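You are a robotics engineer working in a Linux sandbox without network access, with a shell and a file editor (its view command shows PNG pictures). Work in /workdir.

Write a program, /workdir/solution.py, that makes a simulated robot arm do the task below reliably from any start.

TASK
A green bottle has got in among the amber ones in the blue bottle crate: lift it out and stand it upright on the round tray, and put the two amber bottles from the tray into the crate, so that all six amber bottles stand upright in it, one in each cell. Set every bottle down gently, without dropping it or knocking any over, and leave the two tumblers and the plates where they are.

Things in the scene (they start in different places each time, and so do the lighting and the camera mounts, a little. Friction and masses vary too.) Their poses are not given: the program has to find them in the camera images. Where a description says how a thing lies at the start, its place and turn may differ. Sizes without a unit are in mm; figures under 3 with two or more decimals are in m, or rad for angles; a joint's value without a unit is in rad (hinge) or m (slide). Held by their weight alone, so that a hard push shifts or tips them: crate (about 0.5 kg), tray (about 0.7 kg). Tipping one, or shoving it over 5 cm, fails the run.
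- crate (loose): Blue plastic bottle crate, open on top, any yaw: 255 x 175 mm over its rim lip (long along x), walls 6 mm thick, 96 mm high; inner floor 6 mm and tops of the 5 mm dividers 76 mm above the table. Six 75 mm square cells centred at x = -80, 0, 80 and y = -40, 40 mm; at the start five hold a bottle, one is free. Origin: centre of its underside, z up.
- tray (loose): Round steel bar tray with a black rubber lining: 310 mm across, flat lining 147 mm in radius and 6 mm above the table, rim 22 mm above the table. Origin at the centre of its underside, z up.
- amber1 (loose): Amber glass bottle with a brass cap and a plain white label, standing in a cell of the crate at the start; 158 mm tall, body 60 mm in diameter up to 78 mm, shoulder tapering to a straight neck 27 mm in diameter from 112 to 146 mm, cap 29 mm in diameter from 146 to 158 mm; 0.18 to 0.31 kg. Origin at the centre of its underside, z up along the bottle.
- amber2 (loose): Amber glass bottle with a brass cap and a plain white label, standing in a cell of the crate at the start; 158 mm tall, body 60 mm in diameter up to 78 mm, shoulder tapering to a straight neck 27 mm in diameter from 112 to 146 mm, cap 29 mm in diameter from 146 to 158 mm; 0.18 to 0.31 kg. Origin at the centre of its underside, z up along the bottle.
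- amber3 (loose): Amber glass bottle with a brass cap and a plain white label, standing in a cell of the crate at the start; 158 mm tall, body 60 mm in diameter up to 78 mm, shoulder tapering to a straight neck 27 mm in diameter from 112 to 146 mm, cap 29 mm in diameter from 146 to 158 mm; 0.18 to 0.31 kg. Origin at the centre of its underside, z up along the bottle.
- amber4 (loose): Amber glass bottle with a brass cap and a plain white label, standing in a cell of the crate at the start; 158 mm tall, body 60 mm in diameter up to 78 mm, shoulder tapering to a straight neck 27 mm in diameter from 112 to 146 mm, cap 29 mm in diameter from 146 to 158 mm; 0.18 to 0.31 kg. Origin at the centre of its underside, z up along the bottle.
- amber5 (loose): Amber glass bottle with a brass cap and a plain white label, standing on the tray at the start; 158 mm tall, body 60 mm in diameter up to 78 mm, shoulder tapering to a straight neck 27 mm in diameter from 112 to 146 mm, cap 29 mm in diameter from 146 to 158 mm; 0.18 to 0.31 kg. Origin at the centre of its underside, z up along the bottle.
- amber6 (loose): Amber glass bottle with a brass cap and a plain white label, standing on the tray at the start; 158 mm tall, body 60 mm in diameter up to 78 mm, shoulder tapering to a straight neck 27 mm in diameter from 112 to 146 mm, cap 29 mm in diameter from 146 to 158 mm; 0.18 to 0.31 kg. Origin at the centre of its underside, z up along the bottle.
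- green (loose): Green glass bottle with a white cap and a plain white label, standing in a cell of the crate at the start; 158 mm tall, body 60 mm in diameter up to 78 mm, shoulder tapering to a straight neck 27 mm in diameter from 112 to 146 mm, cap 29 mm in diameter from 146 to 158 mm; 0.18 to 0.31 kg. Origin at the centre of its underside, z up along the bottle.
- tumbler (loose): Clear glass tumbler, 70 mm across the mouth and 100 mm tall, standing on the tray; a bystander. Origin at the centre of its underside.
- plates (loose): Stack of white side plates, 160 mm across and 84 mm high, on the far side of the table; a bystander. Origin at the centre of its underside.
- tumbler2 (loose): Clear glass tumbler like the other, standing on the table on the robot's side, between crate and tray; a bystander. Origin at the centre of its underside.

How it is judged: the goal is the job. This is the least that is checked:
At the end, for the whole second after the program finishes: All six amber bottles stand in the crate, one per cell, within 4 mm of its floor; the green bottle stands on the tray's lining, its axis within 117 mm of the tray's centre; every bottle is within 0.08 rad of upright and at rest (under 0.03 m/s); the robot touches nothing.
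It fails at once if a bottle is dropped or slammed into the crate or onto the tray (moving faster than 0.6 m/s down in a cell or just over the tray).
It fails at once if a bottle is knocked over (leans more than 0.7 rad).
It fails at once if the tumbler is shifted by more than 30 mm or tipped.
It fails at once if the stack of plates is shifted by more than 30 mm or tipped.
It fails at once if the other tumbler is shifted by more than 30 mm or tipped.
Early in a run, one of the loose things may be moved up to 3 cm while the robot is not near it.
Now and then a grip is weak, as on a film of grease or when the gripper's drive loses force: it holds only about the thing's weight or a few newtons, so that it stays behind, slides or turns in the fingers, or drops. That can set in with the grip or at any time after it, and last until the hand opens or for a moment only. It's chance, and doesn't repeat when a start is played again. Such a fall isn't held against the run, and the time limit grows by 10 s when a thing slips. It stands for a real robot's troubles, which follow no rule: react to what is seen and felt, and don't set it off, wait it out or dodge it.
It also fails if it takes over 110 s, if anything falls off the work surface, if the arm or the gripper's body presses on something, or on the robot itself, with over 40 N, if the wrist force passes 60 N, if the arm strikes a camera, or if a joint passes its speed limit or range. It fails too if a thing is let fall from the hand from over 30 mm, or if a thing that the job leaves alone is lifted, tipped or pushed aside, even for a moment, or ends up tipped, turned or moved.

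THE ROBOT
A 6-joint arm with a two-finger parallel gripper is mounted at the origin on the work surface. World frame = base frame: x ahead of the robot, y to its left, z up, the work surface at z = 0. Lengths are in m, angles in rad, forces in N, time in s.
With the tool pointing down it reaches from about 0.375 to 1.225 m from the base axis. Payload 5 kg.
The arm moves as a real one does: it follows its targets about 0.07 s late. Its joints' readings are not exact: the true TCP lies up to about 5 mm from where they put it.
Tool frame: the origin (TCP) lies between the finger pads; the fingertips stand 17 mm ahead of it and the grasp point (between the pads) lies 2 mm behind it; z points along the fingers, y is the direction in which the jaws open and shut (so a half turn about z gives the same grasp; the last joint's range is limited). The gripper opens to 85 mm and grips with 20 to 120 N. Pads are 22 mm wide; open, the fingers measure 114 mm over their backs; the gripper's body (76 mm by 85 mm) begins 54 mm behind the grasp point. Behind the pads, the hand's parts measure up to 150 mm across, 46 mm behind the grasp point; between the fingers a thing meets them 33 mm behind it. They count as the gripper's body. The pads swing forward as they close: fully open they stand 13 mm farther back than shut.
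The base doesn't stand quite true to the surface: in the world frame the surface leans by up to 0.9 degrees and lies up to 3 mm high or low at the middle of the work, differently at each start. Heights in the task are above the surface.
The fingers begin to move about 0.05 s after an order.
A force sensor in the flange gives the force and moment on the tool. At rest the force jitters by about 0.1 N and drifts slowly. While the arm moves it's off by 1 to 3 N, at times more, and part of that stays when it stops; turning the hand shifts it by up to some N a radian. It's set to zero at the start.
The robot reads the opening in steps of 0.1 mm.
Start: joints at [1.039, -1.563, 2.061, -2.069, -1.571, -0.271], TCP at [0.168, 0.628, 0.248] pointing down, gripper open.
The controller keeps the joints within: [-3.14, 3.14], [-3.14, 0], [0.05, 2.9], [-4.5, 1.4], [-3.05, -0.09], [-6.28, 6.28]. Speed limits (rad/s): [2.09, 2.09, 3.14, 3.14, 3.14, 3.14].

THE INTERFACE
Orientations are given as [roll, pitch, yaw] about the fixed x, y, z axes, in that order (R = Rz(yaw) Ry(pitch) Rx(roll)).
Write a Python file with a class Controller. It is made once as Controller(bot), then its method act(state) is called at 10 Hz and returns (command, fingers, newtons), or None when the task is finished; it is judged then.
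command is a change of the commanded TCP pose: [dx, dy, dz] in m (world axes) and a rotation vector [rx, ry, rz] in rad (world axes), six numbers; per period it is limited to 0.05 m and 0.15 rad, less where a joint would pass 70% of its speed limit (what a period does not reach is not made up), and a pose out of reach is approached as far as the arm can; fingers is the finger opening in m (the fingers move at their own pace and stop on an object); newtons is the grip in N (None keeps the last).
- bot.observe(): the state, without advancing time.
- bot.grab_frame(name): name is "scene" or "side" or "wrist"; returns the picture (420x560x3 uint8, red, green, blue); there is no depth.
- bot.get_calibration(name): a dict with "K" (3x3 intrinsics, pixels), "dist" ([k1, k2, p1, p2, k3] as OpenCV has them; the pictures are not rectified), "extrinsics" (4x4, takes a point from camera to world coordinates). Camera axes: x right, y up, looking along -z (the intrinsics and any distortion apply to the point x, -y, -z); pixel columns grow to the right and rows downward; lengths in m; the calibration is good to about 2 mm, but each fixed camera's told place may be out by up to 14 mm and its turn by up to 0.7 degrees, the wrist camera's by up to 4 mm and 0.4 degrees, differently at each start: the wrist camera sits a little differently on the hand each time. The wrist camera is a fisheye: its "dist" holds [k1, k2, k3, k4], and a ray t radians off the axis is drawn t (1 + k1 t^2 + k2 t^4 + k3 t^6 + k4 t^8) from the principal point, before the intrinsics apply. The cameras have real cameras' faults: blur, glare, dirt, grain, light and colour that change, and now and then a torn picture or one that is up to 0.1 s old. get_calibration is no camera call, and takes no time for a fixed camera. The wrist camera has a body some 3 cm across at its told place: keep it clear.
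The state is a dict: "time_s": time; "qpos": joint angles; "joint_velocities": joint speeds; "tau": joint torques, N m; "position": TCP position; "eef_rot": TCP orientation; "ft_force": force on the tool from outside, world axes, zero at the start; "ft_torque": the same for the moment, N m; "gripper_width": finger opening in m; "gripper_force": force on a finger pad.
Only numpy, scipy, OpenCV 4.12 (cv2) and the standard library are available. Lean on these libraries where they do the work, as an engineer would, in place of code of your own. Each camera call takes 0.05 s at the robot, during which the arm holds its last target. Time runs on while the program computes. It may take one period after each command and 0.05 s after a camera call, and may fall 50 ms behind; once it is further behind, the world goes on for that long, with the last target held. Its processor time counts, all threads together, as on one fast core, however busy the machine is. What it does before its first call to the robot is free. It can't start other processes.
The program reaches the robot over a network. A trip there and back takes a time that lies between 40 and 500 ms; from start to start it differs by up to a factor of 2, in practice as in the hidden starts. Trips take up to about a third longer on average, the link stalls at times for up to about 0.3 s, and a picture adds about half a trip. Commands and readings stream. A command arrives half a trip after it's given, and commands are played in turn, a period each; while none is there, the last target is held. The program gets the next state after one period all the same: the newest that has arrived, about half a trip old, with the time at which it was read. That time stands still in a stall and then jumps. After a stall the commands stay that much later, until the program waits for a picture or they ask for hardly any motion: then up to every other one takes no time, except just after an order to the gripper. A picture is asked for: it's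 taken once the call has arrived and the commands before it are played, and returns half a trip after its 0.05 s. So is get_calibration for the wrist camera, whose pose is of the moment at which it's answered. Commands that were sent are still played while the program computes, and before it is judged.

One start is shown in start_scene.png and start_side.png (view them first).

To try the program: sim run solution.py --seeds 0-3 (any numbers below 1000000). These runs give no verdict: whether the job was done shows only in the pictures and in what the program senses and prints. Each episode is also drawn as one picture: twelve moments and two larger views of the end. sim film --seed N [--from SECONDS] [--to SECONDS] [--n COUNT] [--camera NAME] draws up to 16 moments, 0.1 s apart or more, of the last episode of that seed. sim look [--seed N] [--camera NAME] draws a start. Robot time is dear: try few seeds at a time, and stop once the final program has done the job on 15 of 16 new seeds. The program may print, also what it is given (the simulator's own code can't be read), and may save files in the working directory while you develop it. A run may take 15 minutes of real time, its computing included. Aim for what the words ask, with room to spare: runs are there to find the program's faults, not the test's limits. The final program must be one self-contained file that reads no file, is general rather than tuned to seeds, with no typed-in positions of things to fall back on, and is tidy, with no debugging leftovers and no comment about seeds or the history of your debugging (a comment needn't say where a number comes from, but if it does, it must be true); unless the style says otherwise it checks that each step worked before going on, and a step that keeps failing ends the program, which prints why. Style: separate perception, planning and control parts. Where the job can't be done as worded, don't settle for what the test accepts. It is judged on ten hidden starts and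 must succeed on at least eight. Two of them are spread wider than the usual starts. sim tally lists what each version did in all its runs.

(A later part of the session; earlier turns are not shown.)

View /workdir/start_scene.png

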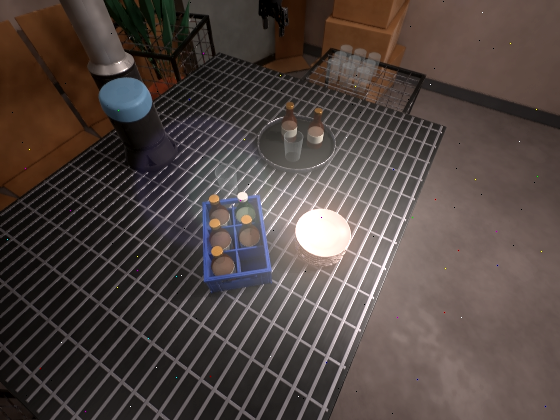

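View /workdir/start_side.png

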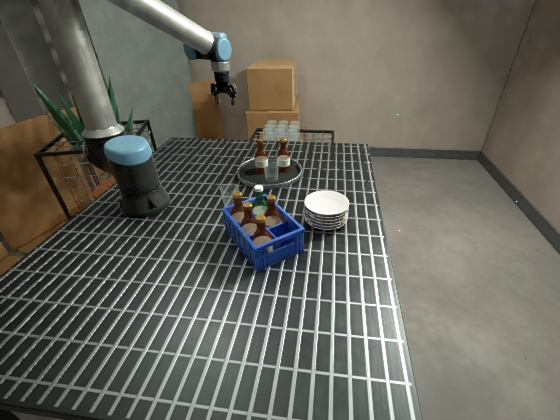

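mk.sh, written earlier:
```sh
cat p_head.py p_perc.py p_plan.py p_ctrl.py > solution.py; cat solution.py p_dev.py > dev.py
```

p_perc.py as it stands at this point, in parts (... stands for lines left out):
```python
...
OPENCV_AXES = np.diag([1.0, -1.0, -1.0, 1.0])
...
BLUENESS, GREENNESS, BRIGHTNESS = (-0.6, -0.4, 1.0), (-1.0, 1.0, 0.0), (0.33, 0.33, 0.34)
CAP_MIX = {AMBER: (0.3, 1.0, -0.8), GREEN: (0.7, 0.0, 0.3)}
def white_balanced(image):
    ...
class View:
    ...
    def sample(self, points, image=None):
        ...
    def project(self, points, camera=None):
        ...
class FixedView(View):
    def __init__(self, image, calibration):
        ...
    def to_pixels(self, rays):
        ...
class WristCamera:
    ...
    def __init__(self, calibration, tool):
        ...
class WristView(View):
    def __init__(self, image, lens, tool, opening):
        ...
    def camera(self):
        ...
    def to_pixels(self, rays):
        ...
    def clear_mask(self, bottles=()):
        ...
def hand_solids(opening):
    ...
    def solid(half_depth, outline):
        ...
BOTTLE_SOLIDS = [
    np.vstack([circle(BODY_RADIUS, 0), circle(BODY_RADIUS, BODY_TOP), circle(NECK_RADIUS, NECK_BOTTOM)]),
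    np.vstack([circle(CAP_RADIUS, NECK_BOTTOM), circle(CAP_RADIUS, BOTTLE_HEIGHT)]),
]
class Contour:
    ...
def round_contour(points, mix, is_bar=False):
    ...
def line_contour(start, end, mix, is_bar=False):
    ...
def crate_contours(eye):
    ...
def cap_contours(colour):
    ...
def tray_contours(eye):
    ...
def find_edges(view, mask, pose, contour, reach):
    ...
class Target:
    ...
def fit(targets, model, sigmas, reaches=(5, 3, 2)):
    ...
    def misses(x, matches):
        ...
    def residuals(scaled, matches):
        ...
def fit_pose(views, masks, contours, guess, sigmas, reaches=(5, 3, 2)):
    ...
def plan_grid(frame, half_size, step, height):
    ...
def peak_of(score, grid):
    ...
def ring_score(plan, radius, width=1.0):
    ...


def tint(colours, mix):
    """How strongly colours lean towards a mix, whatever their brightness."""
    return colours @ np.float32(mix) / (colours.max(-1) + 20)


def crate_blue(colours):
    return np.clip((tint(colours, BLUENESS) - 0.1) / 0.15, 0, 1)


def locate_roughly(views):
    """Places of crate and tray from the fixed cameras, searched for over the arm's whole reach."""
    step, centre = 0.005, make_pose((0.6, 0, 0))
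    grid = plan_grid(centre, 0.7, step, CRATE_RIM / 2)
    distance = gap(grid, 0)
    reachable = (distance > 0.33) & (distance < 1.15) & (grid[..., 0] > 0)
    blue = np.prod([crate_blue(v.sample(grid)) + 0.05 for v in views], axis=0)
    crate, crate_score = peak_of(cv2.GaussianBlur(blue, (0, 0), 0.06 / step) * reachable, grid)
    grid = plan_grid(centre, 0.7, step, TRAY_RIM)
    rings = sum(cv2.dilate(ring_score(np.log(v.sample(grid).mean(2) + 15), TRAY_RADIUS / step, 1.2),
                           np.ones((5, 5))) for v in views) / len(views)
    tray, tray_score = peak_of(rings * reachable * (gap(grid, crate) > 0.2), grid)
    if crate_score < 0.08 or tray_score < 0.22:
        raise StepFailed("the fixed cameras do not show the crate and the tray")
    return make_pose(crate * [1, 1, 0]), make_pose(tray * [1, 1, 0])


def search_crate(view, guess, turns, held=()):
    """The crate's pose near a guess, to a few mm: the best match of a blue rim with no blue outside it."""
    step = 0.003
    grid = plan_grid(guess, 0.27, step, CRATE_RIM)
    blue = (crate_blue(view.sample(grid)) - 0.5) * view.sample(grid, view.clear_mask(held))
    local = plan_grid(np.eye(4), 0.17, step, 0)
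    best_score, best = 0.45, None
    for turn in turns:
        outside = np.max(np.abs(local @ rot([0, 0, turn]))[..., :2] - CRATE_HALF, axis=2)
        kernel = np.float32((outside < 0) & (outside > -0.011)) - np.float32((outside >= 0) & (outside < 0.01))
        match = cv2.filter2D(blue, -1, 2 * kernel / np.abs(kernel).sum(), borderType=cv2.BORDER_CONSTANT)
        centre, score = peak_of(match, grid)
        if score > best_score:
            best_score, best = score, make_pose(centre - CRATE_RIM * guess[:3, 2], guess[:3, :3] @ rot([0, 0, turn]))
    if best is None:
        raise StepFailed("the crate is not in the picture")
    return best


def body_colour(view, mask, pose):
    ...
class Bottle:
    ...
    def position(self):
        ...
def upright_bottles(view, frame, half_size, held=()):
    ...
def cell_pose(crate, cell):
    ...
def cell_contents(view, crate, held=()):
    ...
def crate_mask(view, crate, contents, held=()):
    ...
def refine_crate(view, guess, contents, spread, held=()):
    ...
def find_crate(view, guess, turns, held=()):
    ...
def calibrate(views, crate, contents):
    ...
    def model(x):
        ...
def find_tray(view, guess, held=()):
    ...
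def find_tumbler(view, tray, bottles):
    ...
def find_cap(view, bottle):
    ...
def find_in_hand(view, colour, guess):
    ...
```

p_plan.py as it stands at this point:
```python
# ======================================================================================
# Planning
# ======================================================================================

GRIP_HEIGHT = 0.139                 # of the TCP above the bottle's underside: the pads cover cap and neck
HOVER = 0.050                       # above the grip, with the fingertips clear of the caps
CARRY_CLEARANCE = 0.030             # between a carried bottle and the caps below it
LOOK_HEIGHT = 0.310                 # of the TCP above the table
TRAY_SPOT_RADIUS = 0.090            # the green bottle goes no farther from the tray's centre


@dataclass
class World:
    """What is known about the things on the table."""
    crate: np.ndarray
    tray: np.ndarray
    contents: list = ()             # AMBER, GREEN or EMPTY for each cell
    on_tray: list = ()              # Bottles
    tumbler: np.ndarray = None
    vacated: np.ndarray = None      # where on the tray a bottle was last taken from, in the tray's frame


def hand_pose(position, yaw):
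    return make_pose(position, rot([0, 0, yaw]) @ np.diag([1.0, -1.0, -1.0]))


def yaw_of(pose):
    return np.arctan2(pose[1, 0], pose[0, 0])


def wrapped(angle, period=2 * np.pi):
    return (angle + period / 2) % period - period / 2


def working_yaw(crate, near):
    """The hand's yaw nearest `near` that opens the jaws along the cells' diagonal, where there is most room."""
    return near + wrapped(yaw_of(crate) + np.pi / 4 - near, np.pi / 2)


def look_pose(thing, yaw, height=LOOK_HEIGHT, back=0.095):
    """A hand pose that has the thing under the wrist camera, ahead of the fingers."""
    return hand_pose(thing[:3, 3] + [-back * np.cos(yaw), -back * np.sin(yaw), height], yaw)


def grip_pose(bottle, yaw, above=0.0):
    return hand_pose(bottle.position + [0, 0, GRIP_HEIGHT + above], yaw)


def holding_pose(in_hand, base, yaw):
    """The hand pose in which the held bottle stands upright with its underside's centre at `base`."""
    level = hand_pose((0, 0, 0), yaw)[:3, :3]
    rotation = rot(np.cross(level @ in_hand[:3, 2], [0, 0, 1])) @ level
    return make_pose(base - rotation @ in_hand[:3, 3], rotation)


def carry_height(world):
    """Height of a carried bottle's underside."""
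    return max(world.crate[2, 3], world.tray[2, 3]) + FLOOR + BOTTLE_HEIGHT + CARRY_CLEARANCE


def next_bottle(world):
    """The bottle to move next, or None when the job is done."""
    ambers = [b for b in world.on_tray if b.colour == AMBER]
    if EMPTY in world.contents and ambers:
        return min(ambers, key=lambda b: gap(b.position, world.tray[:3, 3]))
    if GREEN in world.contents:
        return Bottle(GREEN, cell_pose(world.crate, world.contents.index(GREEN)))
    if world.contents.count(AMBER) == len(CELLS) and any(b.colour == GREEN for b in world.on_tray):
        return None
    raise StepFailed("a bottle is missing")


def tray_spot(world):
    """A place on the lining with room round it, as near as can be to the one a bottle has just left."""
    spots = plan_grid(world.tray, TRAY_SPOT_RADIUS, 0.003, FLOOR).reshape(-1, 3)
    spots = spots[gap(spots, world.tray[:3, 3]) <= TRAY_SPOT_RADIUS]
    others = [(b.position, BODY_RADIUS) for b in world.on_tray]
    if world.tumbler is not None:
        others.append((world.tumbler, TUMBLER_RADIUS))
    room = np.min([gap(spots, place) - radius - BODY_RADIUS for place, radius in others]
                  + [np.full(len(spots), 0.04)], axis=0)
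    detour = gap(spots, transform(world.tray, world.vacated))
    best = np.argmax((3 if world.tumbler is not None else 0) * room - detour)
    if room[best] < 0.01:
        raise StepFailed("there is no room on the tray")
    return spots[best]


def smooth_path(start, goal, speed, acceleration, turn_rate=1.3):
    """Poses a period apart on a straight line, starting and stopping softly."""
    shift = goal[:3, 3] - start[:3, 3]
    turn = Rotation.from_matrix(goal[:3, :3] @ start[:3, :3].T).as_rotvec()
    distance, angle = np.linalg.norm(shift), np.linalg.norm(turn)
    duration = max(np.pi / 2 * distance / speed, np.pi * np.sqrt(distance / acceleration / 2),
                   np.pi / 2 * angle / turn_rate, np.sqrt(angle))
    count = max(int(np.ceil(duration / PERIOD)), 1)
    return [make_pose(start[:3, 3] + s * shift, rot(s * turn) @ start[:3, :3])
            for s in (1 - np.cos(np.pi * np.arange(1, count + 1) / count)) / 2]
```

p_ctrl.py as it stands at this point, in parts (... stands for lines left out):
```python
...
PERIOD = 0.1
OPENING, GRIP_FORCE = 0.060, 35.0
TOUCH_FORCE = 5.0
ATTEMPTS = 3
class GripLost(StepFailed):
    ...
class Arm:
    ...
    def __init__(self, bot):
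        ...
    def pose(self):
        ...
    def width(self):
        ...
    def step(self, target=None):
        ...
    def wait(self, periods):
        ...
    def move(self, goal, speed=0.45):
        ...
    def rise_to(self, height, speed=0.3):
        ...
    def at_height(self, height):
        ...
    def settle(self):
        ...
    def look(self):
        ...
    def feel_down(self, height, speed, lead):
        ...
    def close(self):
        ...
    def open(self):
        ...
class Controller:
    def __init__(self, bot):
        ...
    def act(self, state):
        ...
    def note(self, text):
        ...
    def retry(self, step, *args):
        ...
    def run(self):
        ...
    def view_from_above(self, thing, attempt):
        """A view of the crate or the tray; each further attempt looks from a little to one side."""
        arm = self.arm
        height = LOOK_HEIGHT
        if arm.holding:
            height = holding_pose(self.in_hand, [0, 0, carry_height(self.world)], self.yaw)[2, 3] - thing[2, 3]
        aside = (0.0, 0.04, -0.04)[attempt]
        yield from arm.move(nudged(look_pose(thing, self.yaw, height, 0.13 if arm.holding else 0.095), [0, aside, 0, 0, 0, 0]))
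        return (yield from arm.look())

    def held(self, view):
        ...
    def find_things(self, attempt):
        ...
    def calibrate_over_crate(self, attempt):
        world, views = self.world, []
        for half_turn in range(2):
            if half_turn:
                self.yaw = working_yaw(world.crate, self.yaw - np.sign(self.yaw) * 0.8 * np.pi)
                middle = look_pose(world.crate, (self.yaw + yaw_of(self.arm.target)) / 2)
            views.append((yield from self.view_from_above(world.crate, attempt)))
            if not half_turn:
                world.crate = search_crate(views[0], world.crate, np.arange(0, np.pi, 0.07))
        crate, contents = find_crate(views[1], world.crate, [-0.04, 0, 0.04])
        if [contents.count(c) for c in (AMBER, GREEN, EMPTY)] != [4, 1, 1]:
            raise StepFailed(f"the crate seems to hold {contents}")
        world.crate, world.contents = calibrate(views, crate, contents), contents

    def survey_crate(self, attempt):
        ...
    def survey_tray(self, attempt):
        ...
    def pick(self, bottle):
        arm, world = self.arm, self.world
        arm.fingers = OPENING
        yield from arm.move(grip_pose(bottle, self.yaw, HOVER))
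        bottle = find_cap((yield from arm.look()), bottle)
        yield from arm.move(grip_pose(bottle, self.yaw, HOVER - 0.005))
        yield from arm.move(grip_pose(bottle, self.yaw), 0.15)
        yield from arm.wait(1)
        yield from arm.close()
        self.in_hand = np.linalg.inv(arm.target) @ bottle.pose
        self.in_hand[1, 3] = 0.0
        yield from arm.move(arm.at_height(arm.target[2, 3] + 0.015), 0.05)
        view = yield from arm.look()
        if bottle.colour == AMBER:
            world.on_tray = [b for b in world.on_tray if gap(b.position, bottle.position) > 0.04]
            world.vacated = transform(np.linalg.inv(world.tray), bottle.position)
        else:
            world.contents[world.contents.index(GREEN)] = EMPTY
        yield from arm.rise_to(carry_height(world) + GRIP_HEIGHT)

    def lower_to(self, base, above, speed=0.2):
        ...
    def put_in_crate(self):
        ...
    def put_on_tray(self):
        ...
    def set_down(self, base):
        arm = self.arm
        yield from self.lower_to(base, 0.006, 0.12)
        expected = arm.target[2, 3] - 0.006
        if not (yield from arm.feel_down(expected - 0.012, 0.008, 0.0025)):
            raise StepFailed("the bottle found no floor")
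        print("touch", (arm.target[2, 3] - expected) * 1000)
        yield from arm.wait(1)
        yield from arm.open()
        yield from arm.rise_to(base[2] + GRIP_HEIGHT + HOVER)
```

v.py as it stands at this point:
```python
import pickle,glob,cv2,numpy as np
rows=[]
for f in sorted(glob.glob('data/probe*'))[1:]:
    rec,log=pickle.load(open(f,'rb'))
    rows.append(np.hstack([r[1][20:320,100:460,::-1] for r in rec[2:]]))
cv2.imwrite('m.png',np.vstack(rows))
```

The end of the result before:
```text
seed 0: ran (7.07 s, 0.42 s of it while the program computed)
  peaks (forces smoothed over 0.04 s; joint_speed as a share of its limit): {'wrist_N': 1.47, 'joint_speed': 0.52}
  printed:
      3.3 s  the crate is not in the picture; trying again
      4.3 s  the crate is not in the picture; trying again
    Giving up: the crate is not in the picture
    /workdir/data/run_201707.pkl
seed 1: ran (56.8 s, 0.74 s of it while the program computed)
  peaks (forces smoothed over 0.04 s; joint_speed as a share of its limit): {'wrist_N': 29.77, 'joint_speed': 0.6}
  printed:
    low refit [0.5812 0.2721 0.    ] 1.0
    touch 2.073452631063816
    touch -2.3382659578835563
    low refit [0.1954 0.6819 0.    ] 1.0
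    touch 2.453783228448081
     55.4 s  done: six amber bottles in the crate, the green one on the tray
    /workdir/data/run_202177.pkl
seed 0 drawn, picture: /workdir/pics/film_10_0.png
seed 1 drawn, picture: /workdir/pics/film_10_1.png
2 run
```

```bash
cd /workdir; cat > show.py <<'E'
import pickle,sys,cv2,numpy as np
ims=[]
for f in sys.argv[1:]:
    rec,log,cal=pickle.load(open(f'data/run_{f}.pkl','rb'))
    for r in rec:
        if r['n']=='wrist':
            im=r['im'][30:350,100:460,::-1].copy(); cv2.putText(im,'%.1f'%r['st']['time_s'],(5,20),0,.6,(0,0,255),2); ims.append(im)
while len(ims)%5: ims.append(ims[0]*0)
cv2.imwrite('m.png',np.vstack([np.hstack(ims[i:i+5]) for i in range(0,len(ims),5)]))
E
cat > lg.py <<'E'
import pickle,sys,numpy as np
np.set_printoptions(precision=1,suppress=True,linewidth=170)
rec,log,cal=pickle.load(open(f'data/run_{sys.argv[1]}.pkl','rb'))
for s,t,f,h in log:
    if float(sys.argv[2])<=s['time_s']<=float(sys.argv[3]): print('%.2f'%s['time_s'],s['position']*1000,'%.1f'%(t[2]*1000),s['ft_force'],'w %.1f gf %.1f'%(s['gripper_width']*1000,s['gripper_force']),f,int(h))
E
python3 show.py 201707 202177; python3 lg.py 202177 11 26.5
```

View /workdir/m.png

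View /workdir/pics/film_10_1.png

```text
11.09 [472.6 228.6 236.8] 197.4 [-11.    5.7  -0.2] w 59.9 gf 0.0 0.06 0
11.19 [470.7 211.2 217.8] 197.4 [-10.4   6.1  -0.3] w 59.9 gf 0.0 0.06 0
11.29 [469.2 199.  204.5] 197.4 [-9.8  5.2 -2.1] w 59.9 gf 0.0 0.06 0
11.38 [468.7 194.1 199.2] 194.9 [-8.9  7.2  0.7] w 59.9 gf 0.0 0.06 0
11.79 [468.7 192.3 197.4] 192.4 [-9.4  6.6  0. ] w 59.9 gf 0.0 0.06 0
11.90 [468.7 192.3 197.3] 188.1 [-9.6  6.9  0.9] w 59.9 gf 0.0 0.06 0
11.99 [468.8 192.6 195.7] 176.8 [-9.1  6.1  0.4] w 59.9 gf 0.0 0.06 0
12.09 [468.8 192.8 193.2] 162.9 [-9.4  6.5  0.3] w 59.9 gf 0.0 0.06 0
12.19 [468.9 192.9 190.1] 151.7 [-10.1   7.4   0.9] w 59.9 gf 0.0 0.06 0
12.30 [469.1 192.9 181.2] 147.4 [-9.2  6.9  2.1] w 59.9 gf 0.0 0.06 0
12.40 [469.  192.9 168.3] 147.4 [-9.2  6.4  1.1] w 59.9 gf 0.0 0.06 0
12.50 [468.8 192.9 156. ] 147.4 [-10.    7.3   0.7] w 59.9 gf 0.0 0.0 0
12.60 [468.6 192.9 148.9] 147.4 [-9.9  7.4  0.2] w 59.9 gf 0.0 0.0 0
12.69 [468.6 192.9 147.2] 147.4 [-10.2   7.7   1.1] w 59.9 gf 0.0 0.0 0
12.80 [468.8 192.9 147.3] 147.4 [-10.1   7.4   0.8] w 50.5 gf 0.0 0.0 0
12.89 [468.9 192.9 147.4] 147.4 [-10.    7.2   0.5] w 36.9 gf 0.0 0.0 0
12.99 [468.9 192.9 147.5] 147.4 [-11.2   6.6   3.9] w 27.8 gf 34.2 0.0 0
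13.10 [468.9 192.9 147.5] 148.8 [-11.2   6.3   4. ] w 27.8 gf 34.2 0.0 1
13.19 [468.9 192.9 147.5] 152.6 [-11.4   6.5   3.6] w 27.8 gf 34.2 0.0 1
13.30 [468.9 192.9 147.5] 157.2 [-11.4   6.8   3.8] w 27.8 gf 34.2 0.0 1
13.40 [468.6 192.9 148.1] 161.0 [-9.7  6.5 -2.3] w 27.8 gf 34.6 0.0 1
13.49 [468.5 192.9 150.6] 162.4 [-10.    7.1  -2.7] w 27.8 gf 34.6 0.0 1
13.59 [468.6 192.9 154.8] 162.4 [-9.7  5.9 -3.5] w 27.8 gf 34.6 0.0 1
13.69 [468.7 192.9 159. ] 162.4 [-9.7  7.2 -3.3] w 27.8 gf 34.6 0.0 1
13.80 [468.7 192.9 161.7] 165.3 [-9.1  6.8 -3.6] w 27.8 gf 34.6 0.0 1
14.20 [468.6 192.9 162.2] 174.0 [-9.5  7.6 -3.9] w 27.8 gf 34.6 0.0 1
14.30 [468.6 192.9 162.3] 187.7 [-9.6  7.2 -4.6] w 27.8 gf 34.6 0.0 1
14.40 [468.5 192.9 164.6] 205.6 [-10.2   7.1  -4.5] w 27.8 gf 34.6 0.0 1
14.50 [468.5 192.9 171.9] 226.5 [-10.3   8.   -5.5] w 27.8 gf 34.6 0.0 1
14.60 [468.5 192.9 184.5] 248.9 [-9.   7.4 -4.9] w 27.8 gf 34.6 0.0 1
14.69 [468.6 192.9 200. ] 271.3 [-9.4  6.4 -3.8] w 27.8 gf 34.6 0.0 1
14.79 [468.7 192.9 220. ] 292.1 [-8.8  6.2 -3.3] w 27.8 gf 34.6 0.0 1
14.89 [468.8 192.9 241.9] 310.1 [-9.7  6.3 -3. ] w 27.8 gf 34.6 0.0 1
14.99 [468.8 192.9 264.4] 323.8 [-9.8  6.5 -2.2] w 27.8 gf 34.6 0.0 1
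15.10 [468.9 192.9 287.4] 332.4 [-10.8   5.2  -1.3] w 27.8 gf 34.6 0.0 1
15.20 [468.9 192.9 306. ] 335.4 [-9.9  6.3 -3.5] w 27.8 gf 34.6 0.0 1
15.29 [468.9 192.9 319.6] 335.4 [-10.6   7.3  -2.3] w 27.8 gf 34.6 0.0 1
15.40 [468.9 192.9 330.4] 335.4 [-9.5  7.2 -1.7] w 27.8 gf 34.6 0.0 1
15.50 [468.9 192.8 334.6] 335.4 [-9.4  6.9 -2.7] w 27.8 gf 34.6 0.0 1
15.59 [469.4 191.  335.3] 335.4 [-10.7   7.9  -3.6] w 27.8 gf 34.6 0.0 1
15.70 [471.8 183.8 335.2] 335.4 [-11.3   7.7  -3.3] w 27.8 gf 34.6 0.0 1
15.80 [476.  171.5 335.1] 335.4 [-10.2   8.4  -3.5] w 27.8 gf 34.6 0.0 1
15.90 [481.9 154.4 335.2] 335.4 [-10.4   8.6  -4.3] w 27.8 gf 34.6 0.0 1
16.00 [489.  133.4 335.2] 335.4 [-9.6  6.6 -2.1] w 27.8 gf 34.6 0.0 1
16.08 [495.8 113.6 335.1] 335.4 [-10.2   6.3  -3.6] w 27.8 gf 34.6 0.0 1
16.20 [505.9  83.9 335.2] 335.4 [-11.    7.5  -2.3] w 27.8 gf 34.6 0.0 1
16.30 [514.7  58.  335.2] 335.4 [-9.9  8.1 -2.8] w 27.8 gf 34.6 0.0 1
16.40 [523.2  32.9 335.2] 335.4 [-10.    6.7  -2.5] w 27.8 gf 34.6 0.0 1
16.49 [530.3  11.8 335.1] 335.4 [-10.2   6.9  -2.4] w 27.8 gf 34.6 0.0 1
16.59 [537.   -8.1 335.1] 335.4 [-10.1   6.9  -2.8] w 27.8 gf 34.6 0.0 1
16.69 [542.3 -23.8 335.1] 335.4 [-8.7  5.5 -2.5] w 27.8 gf 34.6 0.0 1
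16.80 [546.1 -35.1 335.1] 335.4 [-9.9  5.7 -2.4] w 27.8 gf 34.6 0.0 1
16.89 [547.6 -39.5 335.1] 335.4 [-9.2  6.4 -2.9] w 27.8 gf 34.6 0.0 1
17.33 [548.  -40.6 335.1] 335.4 [-10.7   7.4  -2.9] w 27.8 gf 34.6 0.0 1
17.44 [547.9 -40.8 335.1] 335.4 [-10.1   8.   -2.7] w 27.8 gf 34.6 0.0 1
17.53 [547.3 -43.  335.1] 335.4 [-9.   9.1 -3. ] w 27.8 gf 34.6 0.0 1
17.62 [545.7 -49.5 335.1] 335.4 [-10.6   7.3  -2.8] w 27.8 gf 34.6 0.0 1
17.74 [542.2 -63.3 335.1] 335.4 [-9.7 10.3 -2.8] w 27.8 gf 34.6 0.0 1
17.84 [538.  -80.3 335.1] 335.4 [-9.   8.4 -2.6] w 27.8 gf 34.6 0.0 1
17.94 [533.1 -99.9 335.1] 335.4 [-8.9  7.5 -3.2] w 27.8 gf 34.6 0.0 1
18.04 [ 528.  -120.   335.1] 335.4 [-9.6  7.2 -3.1] w 27.8 gf 34.6 0.0 1
18.12 [ 524.  -135.8  335.1] 335.4 [-9.9  6.5 -2.2] w 27.8 gf 34.6 0.0 1
18.23 [ 519.6 -153.1  335.1] 332.0 [-9.9  6.4 -2.2] w 27.8 gf 34.6 0.0 1
18.34 [ 516.5 -165.1  335.1] 322.5 [-9.7  6.4 -2. ] w 27.8 gf 34.6 0.0 1
18.43 [ 515.3 -169.9  335.1] 308.2 [-10.5   6.3  -2.8] w 27.8 gf 34.6 0.0 1
18.53 [ 515.  -171.2  333.1] 291.4 [-10.1   6.9  -1.1] w 27.8 gf 34.6 0.0 1
18.63 [ 515.1 -171.3  326. ] 274.5 [-9.3  7.  -1.5] w 27.8 gf 34.6 0.0 1
18.74 [ 515.1 -171.2  312.3] 260.2 [-9.9  6.4 -1.5] w 27.8 gf 34.6 0.0 1
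18.83 [ 515.1 -171.2  297.6] 250.7 [-10.4   6.8  -1.4] w 27.8 gf 34.6 0.0 1
18.94 [ 515.  -171.1  279.3] 247.4 [-9.5  6.  -3.4] w 27.8 gf 34.6 0.0 1
19.04 [ 514.9 -171.1  264.2] 247.4 [-9.5  6.2 -3.7] w 27.8 gf 34.6 0.0 1
19.14 [ 514.9 -171.   253.3] 247.4 [-9.7  6.1 -3.5] w 27.8 gf 34.6 0.0 1
19.23 [ 514.8 -170.9  248.2] 245.4 [-8.9  6.2 -3.2] w 27.8 gf 34.6 0.0 1
19.64 [ 514.9 -171.1  247.1] 243.4 [-9.   6.1 -2.7] w 27.8 gf 34.6 0.0 1
19.74 [ 515. -171.  247.] 243.4 [-9.4  6.1 -2.2] w 27.8 gf 34.6 0.0 1
19.84 [ 515.2 -170.9  245.6] 243.4 [-9.6  5.9 -2.6] w 27.8 gf 34.6 0.0 1
19.94 [ 515.4 -170.6  243.6] 240.4 [-9.5  6.6 -2.8] w 27.8 gf 34.6 0.0 1
20.04 [ 515.4 -170.5  243. ] 237.4 [-10.    6.4  -2.3] w 27.8 gf 34.6 0.0 1
20.13 [ 515.5 -170.5  243. ] 234.4 [-10.    6.6  -1.9] w 27.8 gf 34.6 0.0 1
20.24 [ 515.6 -170.6  240.8] 231.8 [-10.3   6.5  -2.8] w 27.8 gf 34.6 0.0 1
20.32 [ 515.5 -170.5  238.3] 229.3 [-9.7  7.  -2.9] w 27.8 gf 34.6 0.0 1
20.44 [ 515.5 -170.5  234.8] 226.3 [-8.9  7.  -3. ] w 27.8 gf 34.6 0.0 1
20.54 [ 515.5 -170.5  232.1] 223.3 [-9.1  6.7 -1.4] w 27.8 gf 34.6 0.0 1
20.63 [ 515.5 -170.5  229.8] 220.8 [-9.7  5.8 -2. ] w 27.8 gf 34.6 0.0 1
20.73 [ 515.5 -170.5  226.9] 217.9 [-10.2   6.6  -1.6] w 27.8 gf 34.6 0.0 1
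20.84 [ 515.5 -170.5  223.7] 214.9 [-9.7  6.4 -2.7] w 27.8 gf 34.6 0.0 1
20.94 [ 515.5 -170.5  221. ] 212.0 [-9.8  7.3 -2.6] w 27.8 gf 34.6 0.0 1
21.04 [ 515.5 -170.5  218.3] 209.3 [-10.3   6.5  -2. ] w 27.8 gf 34.6 0.0 1
21.13 [ 515.5 -170.5  215.6] 207.4 [-9.9  6.8 -2.9] w 27.8 gf 34.6 0.0 1
21.24 [ 515.5 -170.5  212.5] 207.4 [-9.5  6.9 -2.5] w 27.8 gf 34.6 0.0 1
21.33 [ 515.5 -170.5  210.1] 207.4 [-9.9  7.3 -2.2] w 27.8 gf 34.6 0.0 1
21.44 [ 515.4 -170.5  207.7] 205.2 [-10.    6.6  -2.7] w 27.8 gf 34.6 0.0 1
21.53 [ 515.4 -170.5  207.1] 199.1 [-10.3   7.1  -1.9] w 27.8 gf 34.6 0.0 1
21.64 [ 515.5 -170.5  207. ] 190.1 [-9.7  7.4 -1.2] w 27.8 gf 34.6 0.0 1
21.73 [ 515.5 -170.6  205.8] 179.4 [-9.8  6.8 -1.2] w 27.8 gf 34.6 0.0 1
21.83 [ 515.6 -170.6  201.3] 168.6 [-9.8  7.4 -0.7] w 27.8 gf 34.6 0.0 1
21.93 [ 515.6 -170.6  193.4] 159.6 [-10.1   6.7  -2.5] w 27.8 gf 34.6 0.0 1
22.02 [ 515.6 -170.6  184.1] 153.5 [-9.3  6.8 -2.6] w 27.8 gf 34.6 0.0 1
22.14 [ 515.5 -170.5  171.6] 151.4 [-9.3  7.7 -3.3] w 27.8 gf 34.6 0.0 1
22.23 [ 515.5 -170.5  162.8] 151.4 [-8.4  6.8 -2.6] w 27.8 gf 34.6 0.0 1
22.33 [ 515.4 -170.5  155.5] 151.4 [-9.4  7.3 -2.6] w 27.8 gf 34.6 0.0 1
22.44 [ 515.3 -170.4  151.7] 150.6 [-9.6  6.7 -2.7] w 27.8 gf 34.6 0.0 1
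22.54 [ 515.4 -170.5  151. ] 149.8 [-9.8  7.2 -1.8] w 27.8 gf 34.6 0.0 1
22.64 [ 515.5 -170.5  151.1] 149.0 [-10.2   7.   -1.7] w 27.8 gf 34.6 0.0 1
22.74 [ 515.5 -170.5  150.6] 148.2 [-9.6  6.7 -2.3] w 27.8 gf 34.6 0.0 1
22.82 [ 515.5 -170.5  149.9] 147.4 [-9.2  6.7 -2.1] w 27.8 gf 34.6 0.0 1
22.93 [ 515.5 -170.5  149. ] 146.6 [-9.1  7.6 -1.8] w 27.8 gf 34.6 0.0 1
23.04 [ 515.5 -170.5  148.2] 145.8 [-10.3   7.6  -2. ] w 27.8 gf 34.6 0.0 1
23.14 [ 515.5 -170.5  147.4] 147.4 [-11.2   7.4   4.4] w 27.8 gf 35.0 0.0 1
23.24 [ 515.9 -170.9  147.3] 147.4 [-11.9   7.8  13.5] w 27.8 gf 35.6 0.0 1
23.34 [ 516.4 -171.3  147.2] 147.4 [-13.6   8.4  21.5] w 27.8 gf 36.3 0.06 0
23.44 [ 516.  -170.9  147.4] 147.4 [-9.5  7.3 -1.3] w 27.8 gf 34.7 0.06 0
23.54 [ 515.7 -170.6  147.4] 147.4 [-9.4  7.4  0. ] w 27.8 gf 34.7 0.06 0
23.64 [ 515.6 -170.6  147.4] 147.4 [-9.6  7.3  0.6] w 37.3 gf 0.0 0.06 0
23.73 [ 515.6 -170.6  147.4] 154.4 [-9.3  7.5  0.3] w 50.9 gf 0.0 0.06 0
23.83 [ 515.7 -170.6  147.4] 171.4 [-9.3  6.9  0.5] w 59.9 gf 0.0 0.06 0
23.93 [ 515.6 -170.6  147.4] 188.3 [-9.2  7.2 -0. ] w 59.9 gf 0.0 0.06 0
24.03 [ 515.4 -170.5  151.1] 195.4 [-8.8  6.8 -1.3] w 59.9 gf 0.0 0.06 0
24.14 [ 515.4 -170.5  164.7] 199.7 [-10.7   7.8  -0.2] w 59.9 gf 0.0 0.06 0
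24.24 [ 515.7 -170.7  181.7] 212.2 [-9.6  6.4  1.4] w 59.9 gf 0.0 0.06 0
24.34 [ 515.9 -170.8  192.9] 230.8 [-9.8  5.2  0.4] w 59.9 gf 0.0 0.06 0
24.44 [ 516.9 -168.3  198.3] 252.9 [-10.4   5.3  -0.9] w 59.9 gf 0.0 0.06 0
24.54 [ 520.5 -160.2  207.4] 274.9 [-9.7  4.6 -2.3] w 59.9 gf 0.0 0.06 0
24.62 [ 526.  -149.   220.5] 293.5 [-10.1   6.6  -2.1] w 59.9 gf 0.0 0.06 0
24.74 [ 535.9 -128.9  244.3] 306.0 [-8.8  7.3 -1.5] w 59.9 gf 0.0 0.06 0
24.84 [ 545.  -110.2  266.4] 310.4 [-10.1   7.    0.1] w 59.9 gf 0.0 0.06 0
24.94 [553.2 -93.3 286.5] 310.4 [-9.3  8.3 -0.4] w 59.9 gf 0.0 0.06 0
25.04 [559.3 -80.7 301.4] 310.4 [-9.3  7.9  0.7] w 59.9 gf 0.0 0.06 0
25.14 [562.4 -74.3 309. ] 304.7 [-8.9  7.5  1.1] w 59.9 gf 0.0 0.06 0
25.59 [562.9 -72.8 310.4] 288.7 [-10.    7.2   0.2] w 59.9 gf 0.0 0.06 0
25.70 [562.8 -72.8 310.3] 265.6 [-9.5  7.3  0.6] w 59.9 gf 0.0 0.06 0
25.80 [562.3 -73.6 306.9] 240.1 [-10.    7.6   1.2] w 59.9 gf 0.0 0.06 0
25.90 [560.2 -75.9 295. ] 217.0 [-9.1  8.3  1. ] w 59.9 gf 0.0 0.06 0
26.00 [556.3 -79.8 274.6] 201.0 [-10.2   7.3   1.4] w 59.9 gf 0.0 0.06 0
26.10 [551.5 -84.5 249.8] 195.4 [-8.3  7.5 -0.1] w 59.9 gf 0.0 0.06 0
26.18 [547.4 -88.3 229.5] 195.4 [-9.3  6.8 -0.4] w 59.9 gf 0.0 0.06 0
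26.29 [543.1 -92.2 208.2] 195.4 [-9.   6.5 -0.7] w 59.9 gf 0.0 0.06 0
26.39 [541.  -94.1 197.8] 192.9 [-10.1   6.3  -0.7] w 59.9 gf 0.0 0.06 0
```

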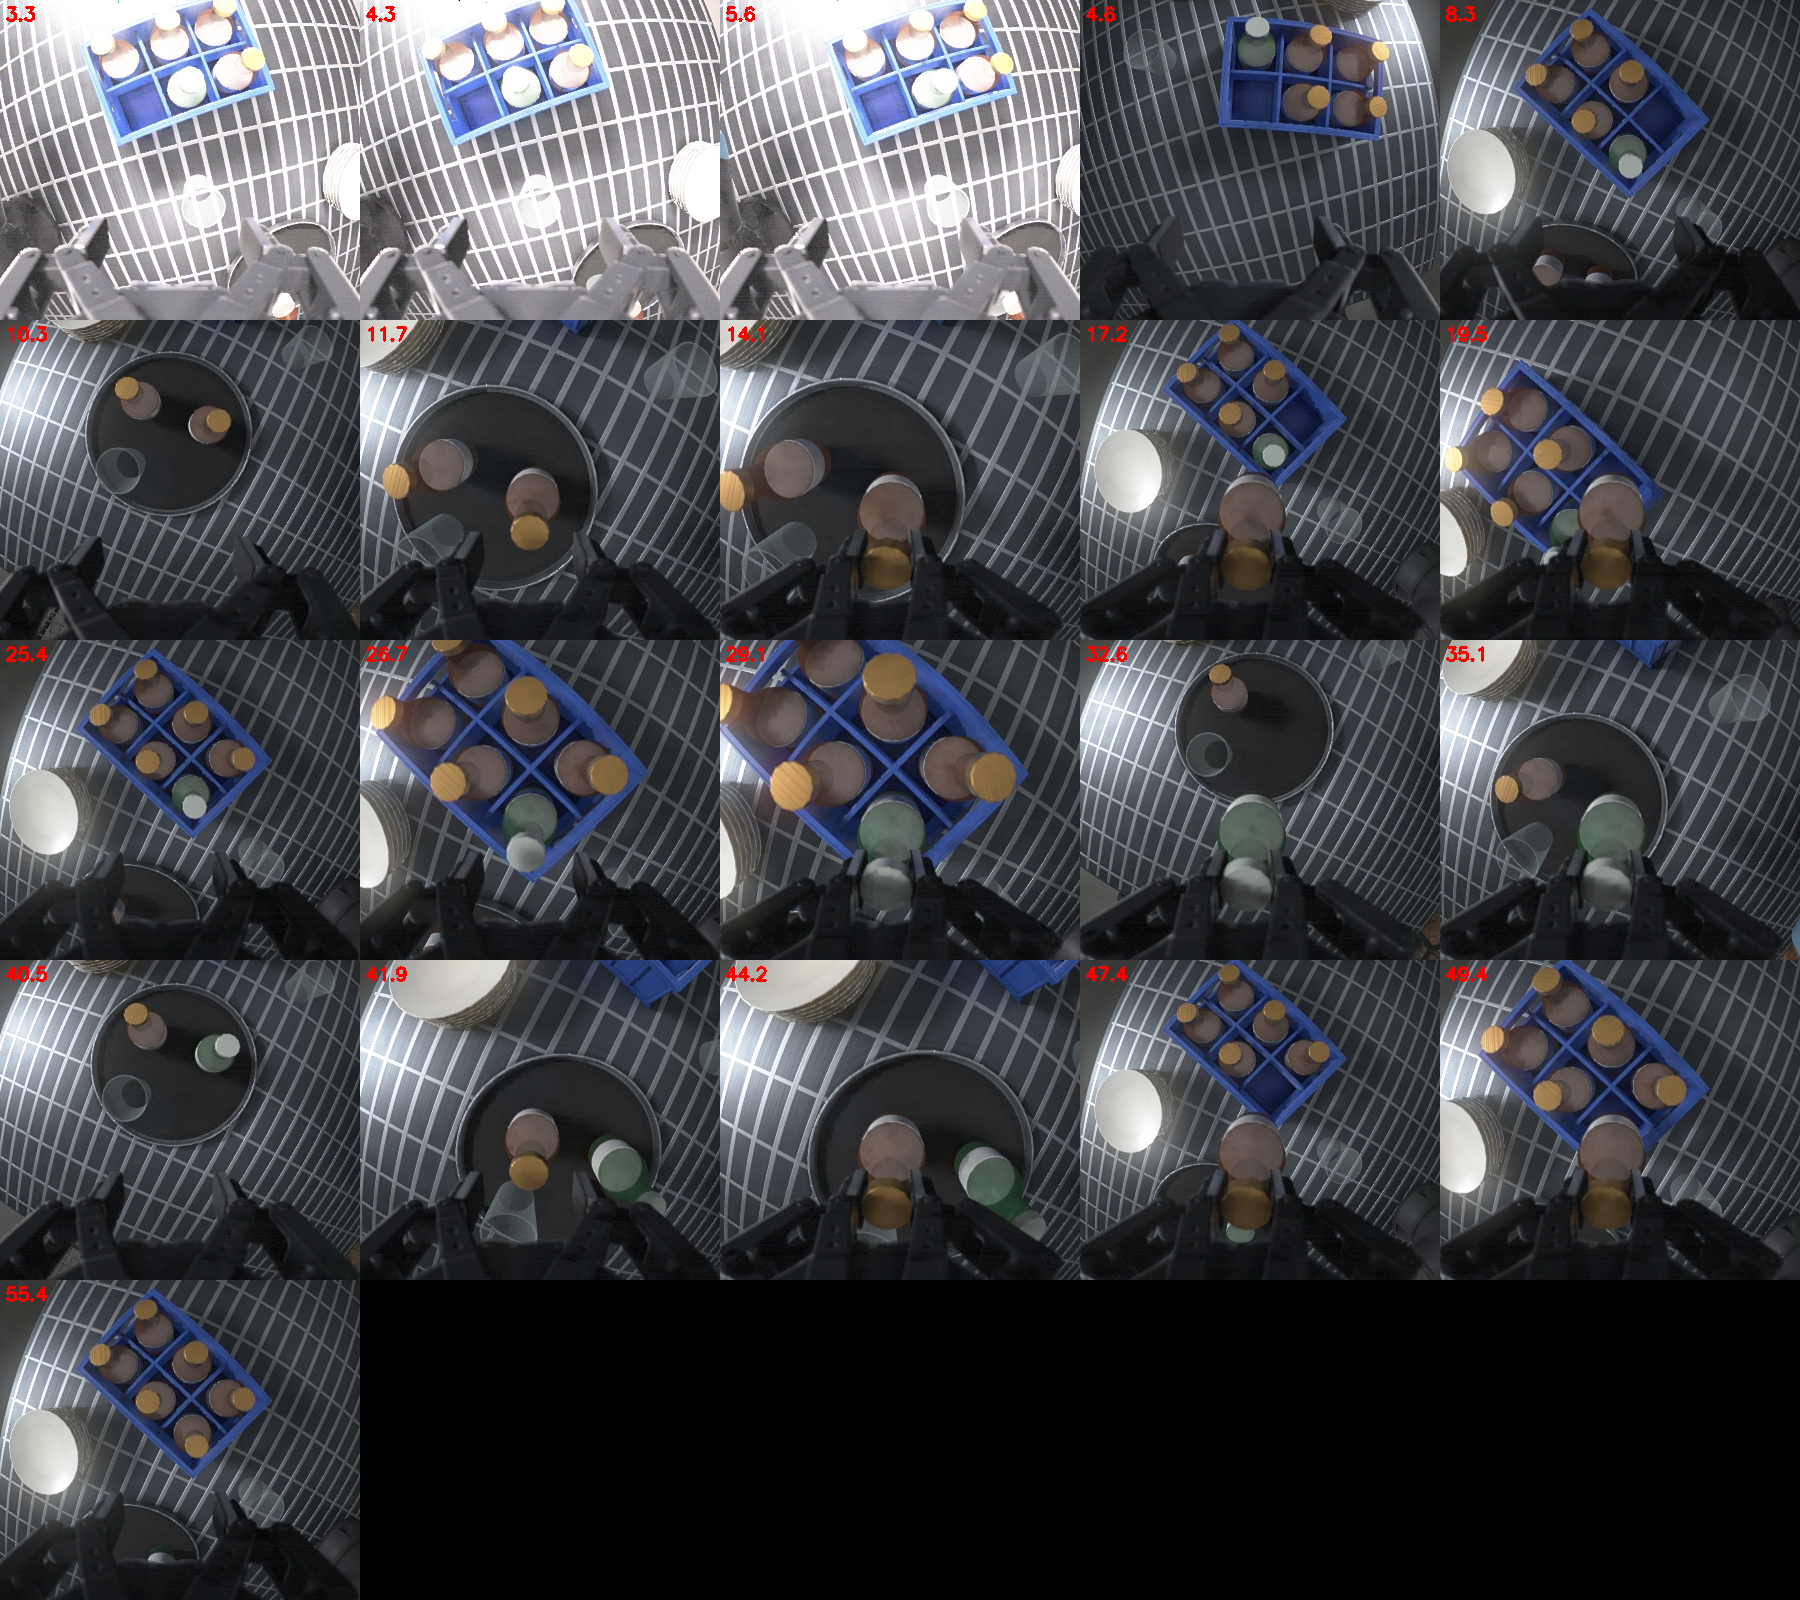

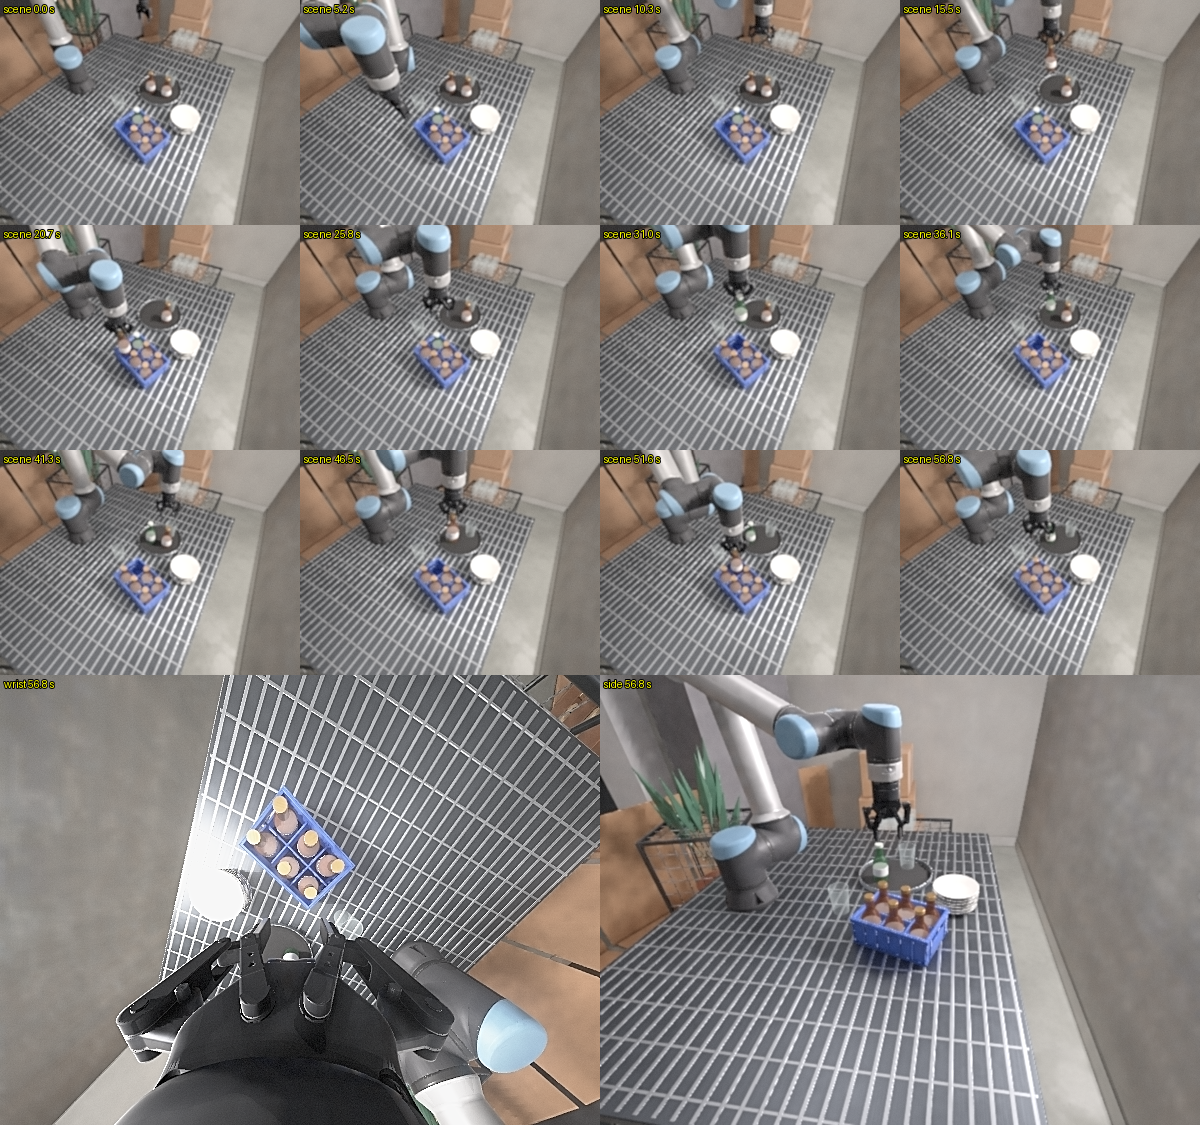

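```bash
cd /workdir; python3 - <<'E'
s=open('p_perc.py').read()
s=s.replace('''def crate_blue(colours):
    return np.clip((tint(colours, BLUENESS) - 0.1) / 0.15, 0, 1)
''','''def crate_blue(colours, level):
    """0 to 1, passing a half where the blue tint reaches `level`."""
    return np.clip(tint(colours, BLUENESS) / level - 0.5, 0, 1)
''')
s=s.replace("crate_blue(v.sample(grid)) + 0.05","crate_blue(v.sample(grid), 0.18) + 0.05")
s=s.replace('''    grid = plan_grid(centre, 0.7, step, TRAY_RIM)
    rings''','''    if crate_score < 0.05:
        raise StepFailed("the fixed cameras do not show the crate")
    patch = grid[(cv2.blur(blue, (3, 3)) > 0.4 * crate_score) & (gap(grid, crate) < 0.22)]
    crate = np.r_[cv2.minAreaRect(np.float32(patch[:, :2]))[0], 0]
    grid = plan_grid(centre, 0.7, step, TRAY_RIM)
    rings''')
s=s.replace('''    if crate_score < 0.08 or tray_score < 0.22:
        raise StepFailed("the fixed cameras do not show the crate and the tray")
    return make_pose(crate * [1, 1, 0]),''','''    if tray_score < 0.2:
        raise StepFailed("the fixed cameras do not show the tray")
    return make_pose(crate),''')
s=s.replace("crate_blue(view.sample(grid))","crate_blue(view.sample(grid), 0.09)")
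s=s.replace("best_score, best = 0.45, None","best_score, best = 0.3, None")
open('p_perc.py','w').write(s)
s=open('p_plan.py').read()
s=s.replace('''    return hand_pose(thing[:3, 3] + [-back * np.cos(yaw), -back * np.sin(yaw), height], yaw)''','''    position = thing[:3, 3] + [0, 0, height] - rot([0, 0, yaw]) @ [back, aside, 0]
    position[:2] *= max(1.0, MIN_REACH / gap(position, 0))
    return hand_pose(position, yaw)''').replace("height=LOOK_HEIGHT, back=0.095","height, back, aside")
s=s.replace("TRAY_SPOT_RADIUS = ","MIN_REACH = 0.385                   # from the base axis\nTRAY_SPOT_RADIUS = ")
a=s.index("def smooth_path")
s=s[:a]+'''def smooth_path(start, goal, speed, acceleration, turn_rate=1.4):
    """Poses a period apart that start and stop softly and swing round the base rather than past it."""
    first, last = (np.array([gap(p, 0), np.arctan2(p[1], p[0]), p[2]]) for p in (start[:3, 3], goal[:3, 3]))
    turn = Rotation.from_matrix(goal[:3, :3] @ start[:3, :3].T).as_rotvec()
    distance = np.linalg.norm((last - first) * [1, max(first[0], last[0]), 1])
    angle = max(np.linalg.norm(turn), 1.2 * abs(last[1] - first[1]))
    duration = max(np.pi / 2 * distance / speed, np.pi * np.sqrt(distance / acceleration / 2),
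                   np.pi / 2 * angle / turn_rate, np.sqrt(angle))
    count = max(int(np.ceil(duration / PERIOD)), 1)
    poses = []
    for share in (1 - np.cos(np.pi * np.arange(1, count + 1) / count)) / 2:
        radius, bearing, height = first + share * (last - first)
        poses.append(make_pose((radius * np.cos(bearing), radius * np.sin(bearing), height),
                               rot(share * turn) @ start[:3, :3]))
    return poses


'''
open('p_plan.py','w').write(s)
s=open('p_ctrl.py').read()
s=s.replace("yield from arm.move(nudged(look_pose(thing, self.yaw, height, 0.13 if arm.holding else 0.095), [0, aside, 0, 0, 0, 0]))","yield from arm.move(look_pose(thing, self.yaw, height, 0.11 if arm.holding else 0.075, aside))")
s=s.replace('''                self.yaw = working_yaw(world.crate, self.yaw - np.sign(self.yaw) * 0.8 * np.pi)
                middle = look_pose(world.crate, (self.yaw + yaw_of(self.arm.target)) / 2)
''','''                self.yaw -= np.sign(self.yaw) * 0.85 * np.pi
''').replace('''calibrate(views, crate, contents), contents
''','''calibrate(views, crate, contents), contents
        self.yaw = working_yaw(world.crate, self.yaw)
''').replace("0.008, 0.0025","0.005, 0.0016").replace("base, 0.006, 0.12","base, 0.005, 0.12").replace("[2, 3] - 0.006\n","[2, 3] - 0.005\n")
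s=s.replace("        arm.fingers = OPENING\n","        arm.fingers, self.colour = OPENING, bottle.colour\n")
open('p_ctrl.py','w').write(s)
E
cat > lib.py <<'E'
import pickle,glob,time,sys
exec(open('p_head.py').read()+open('p_perc.py').read()+open('p_plan.py').read())
np.set_printoptions(precision=4,suppress=True,linewidth=170)
def tool(st): return make_pose(st['position'],Rotation.from_euler('xyz',st['eef_rot']).as_matrix())
def load(f):
    rec,log,cal=pickle.load(open(f,'rb'))
    for r in rec:
        if r['n']=='wrist':
            l=WristCamera(cal['wrist'],np.eye(4)); l.mount=r['mount']; r['v']=WristView(r['im'],l,tool(r['st']),r['st']['gripper_width'])
        else: r['v']=FixedView(r['im'],cal[r['n']])
    return rec
E
cat > t2.py <<'E'
from lib import *
for f in sorted(glob.glob('data/probe*'))[1:]:
    rec,log=pickle.load(open(f,'rb'))
    c,t=locate_roughly([FixedView(r[1],r[2]) for r in rec[:2]])
    lens=WristCamera(rec[2][2],tool(rec[2][3]))
    V=[WristView(r[1],lens,tool(r[3]),r[3]['gripper_width']) for r in rec[2:]]
    cr,co=find_crate(V[0],c,np.arange(0,np.pi,.07)); m=lens.mount; c2=calibrate(V[:2],cr,co); print((cr-c)[:3,3],co,(np.linalg.inv(m)@lens.mount)[:3,3])
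for f in sorted(glob.glob('data/run*')):
    rec=load(f); c,t=locate_roughly([r['v'] for r in rec[:2]]);cr,co=find_crate(rec[2]['v'],c,np.arange(0,np.pi,.07));print((cr-c)[:3,3],co)
E
python3 t2.py && sh mk.sh && sim run dev.py --seeds 0,2,3,5,7
```

```text
[ 0.0123 -0.0173  0.    ] ['empty', 'green', 'amber', 'amber', 'amber', 'amber'] [-0.0001 -0.0029 -0.    ]
[0.0458 0.0116 0.    ] ['empty', 'amber', 'green', 'amber', 'amber', 'amber'] [0.0007 0.0006 0.    ]
[-0.01    0.0035  0.    ] ['amber', 'amber', 'green', 'amber', 'amber', 'empty'] [ 0.001  -0.0005  0.    ]
[ 0.0054 -0.0038  0.    ] ['amber', 'amber', 'amber', 'amber', 'green', 'empty'] [ 0.0021 -0.0022 -0.    ]
[-0.0345  0.017   0.    ] ['empty', 'amber', 'amber', 'amber', 'green', 'amber'] [ 0.0002 -0.0011 -0.    ]
[-0.0006  0.0378  0.    ] ['empty', 'green', 'amber', 'amber', 'amber', 'amber'] [-0.0003  0.0014  0.    ]
[ 0.0132 -0.0094  0.    ] ['empty', 'amber', 'amber', 'green', 'amber', 'amber'] [ 0.0018 -0.0002  0.    ]
Traceback (most recent call last):
  File "/workdir/t2.py", line 9, in <module>
    rec=load(f); c,t=locate_roughly([r['v'] for r in rec[:2]]);cr,co=find_crate(rec[2]['v'],c,np.arange(0,np.pi,.07));print((cr-c)[:3,3],co)
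                                                                     ~~~~~~~~~~^^^^^^^^^^^^^^^^^^^^^^^^^^^^^^^^^^^^^^
  File "<string>", line 432, in find_crate
lib.StepFailed: the crate's edges are not clear
```

```bash
cd /workdir; cat >> lib.py <<'E'
def draw(v,things,mask=None,box=(0,340,110,450),k=2):
    im=np.clip(v.image*(1 if mask is None else (.6+.4*mask[...,None])),0,255).astype(np.uint8)[...,::-1]
    im=cv2.resize(im,None,fx=k,fy=k,interpolation=cv2.INTER_CUBIC)
    for pose,pts in things:
        for u in v.project(transform(pose,pts)): cv2.circle(im,tuple(np.int32((u*k+(k-1)/2).round()).tolist()),1,(0,0,255),-1)
    return im[box[0]*k:box[1]*k,box[2]*k:box[3]*k]
CR=np.vstack([k.points for k in crate_contours(np.array([0,0,1.]))])
E
cat > t3.py <<'E'
from lib import *
rec=load('data/run_201707.pkl'); c,t=locate_roughly([r['v'] for r in rec[:2]]);o=[]
for r in rec[2:5]:
    v=r['v'];cr=search_crate(v,c,np.arange(0,np.pi,.07));co=cell_contents(v,cr);c2,s=refine_crate(v,cr,co,.005);print(c[:3,3],cr[:3,3],c2[:3,3],co,s)
    o.append(draw(v,[(c2,CR)],crate_mask(v,c2,co),(0,220,150,430)))
cv2.imwrite('m.png',np.hstack(o))
E
python3 t3.py
```

View /workdir/m.png

```text
[0.4149 0.2261 0.    ] [0.4389 0.2291 0.    ] [0.437  0.2325 0.    ] ['empty', 'green', 'green', 'green', 'green', 'green'] 0.6107784431137725
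[0.4149 0.2261 0.    ] [0.4359 0.2291 0.    ] [0.4373 0.2279 0.    ] ['empty', 'green', 'green', 'green', 'green', 'green'] 0.47619047619047616
[0.4149 0.2261 0.    ] [0.4389 0.2291 0.    ] [0.4374 0.2325 0.    ] ['empty', 'green', 'green', 'green', 'green', 'green'] 0.58125
```

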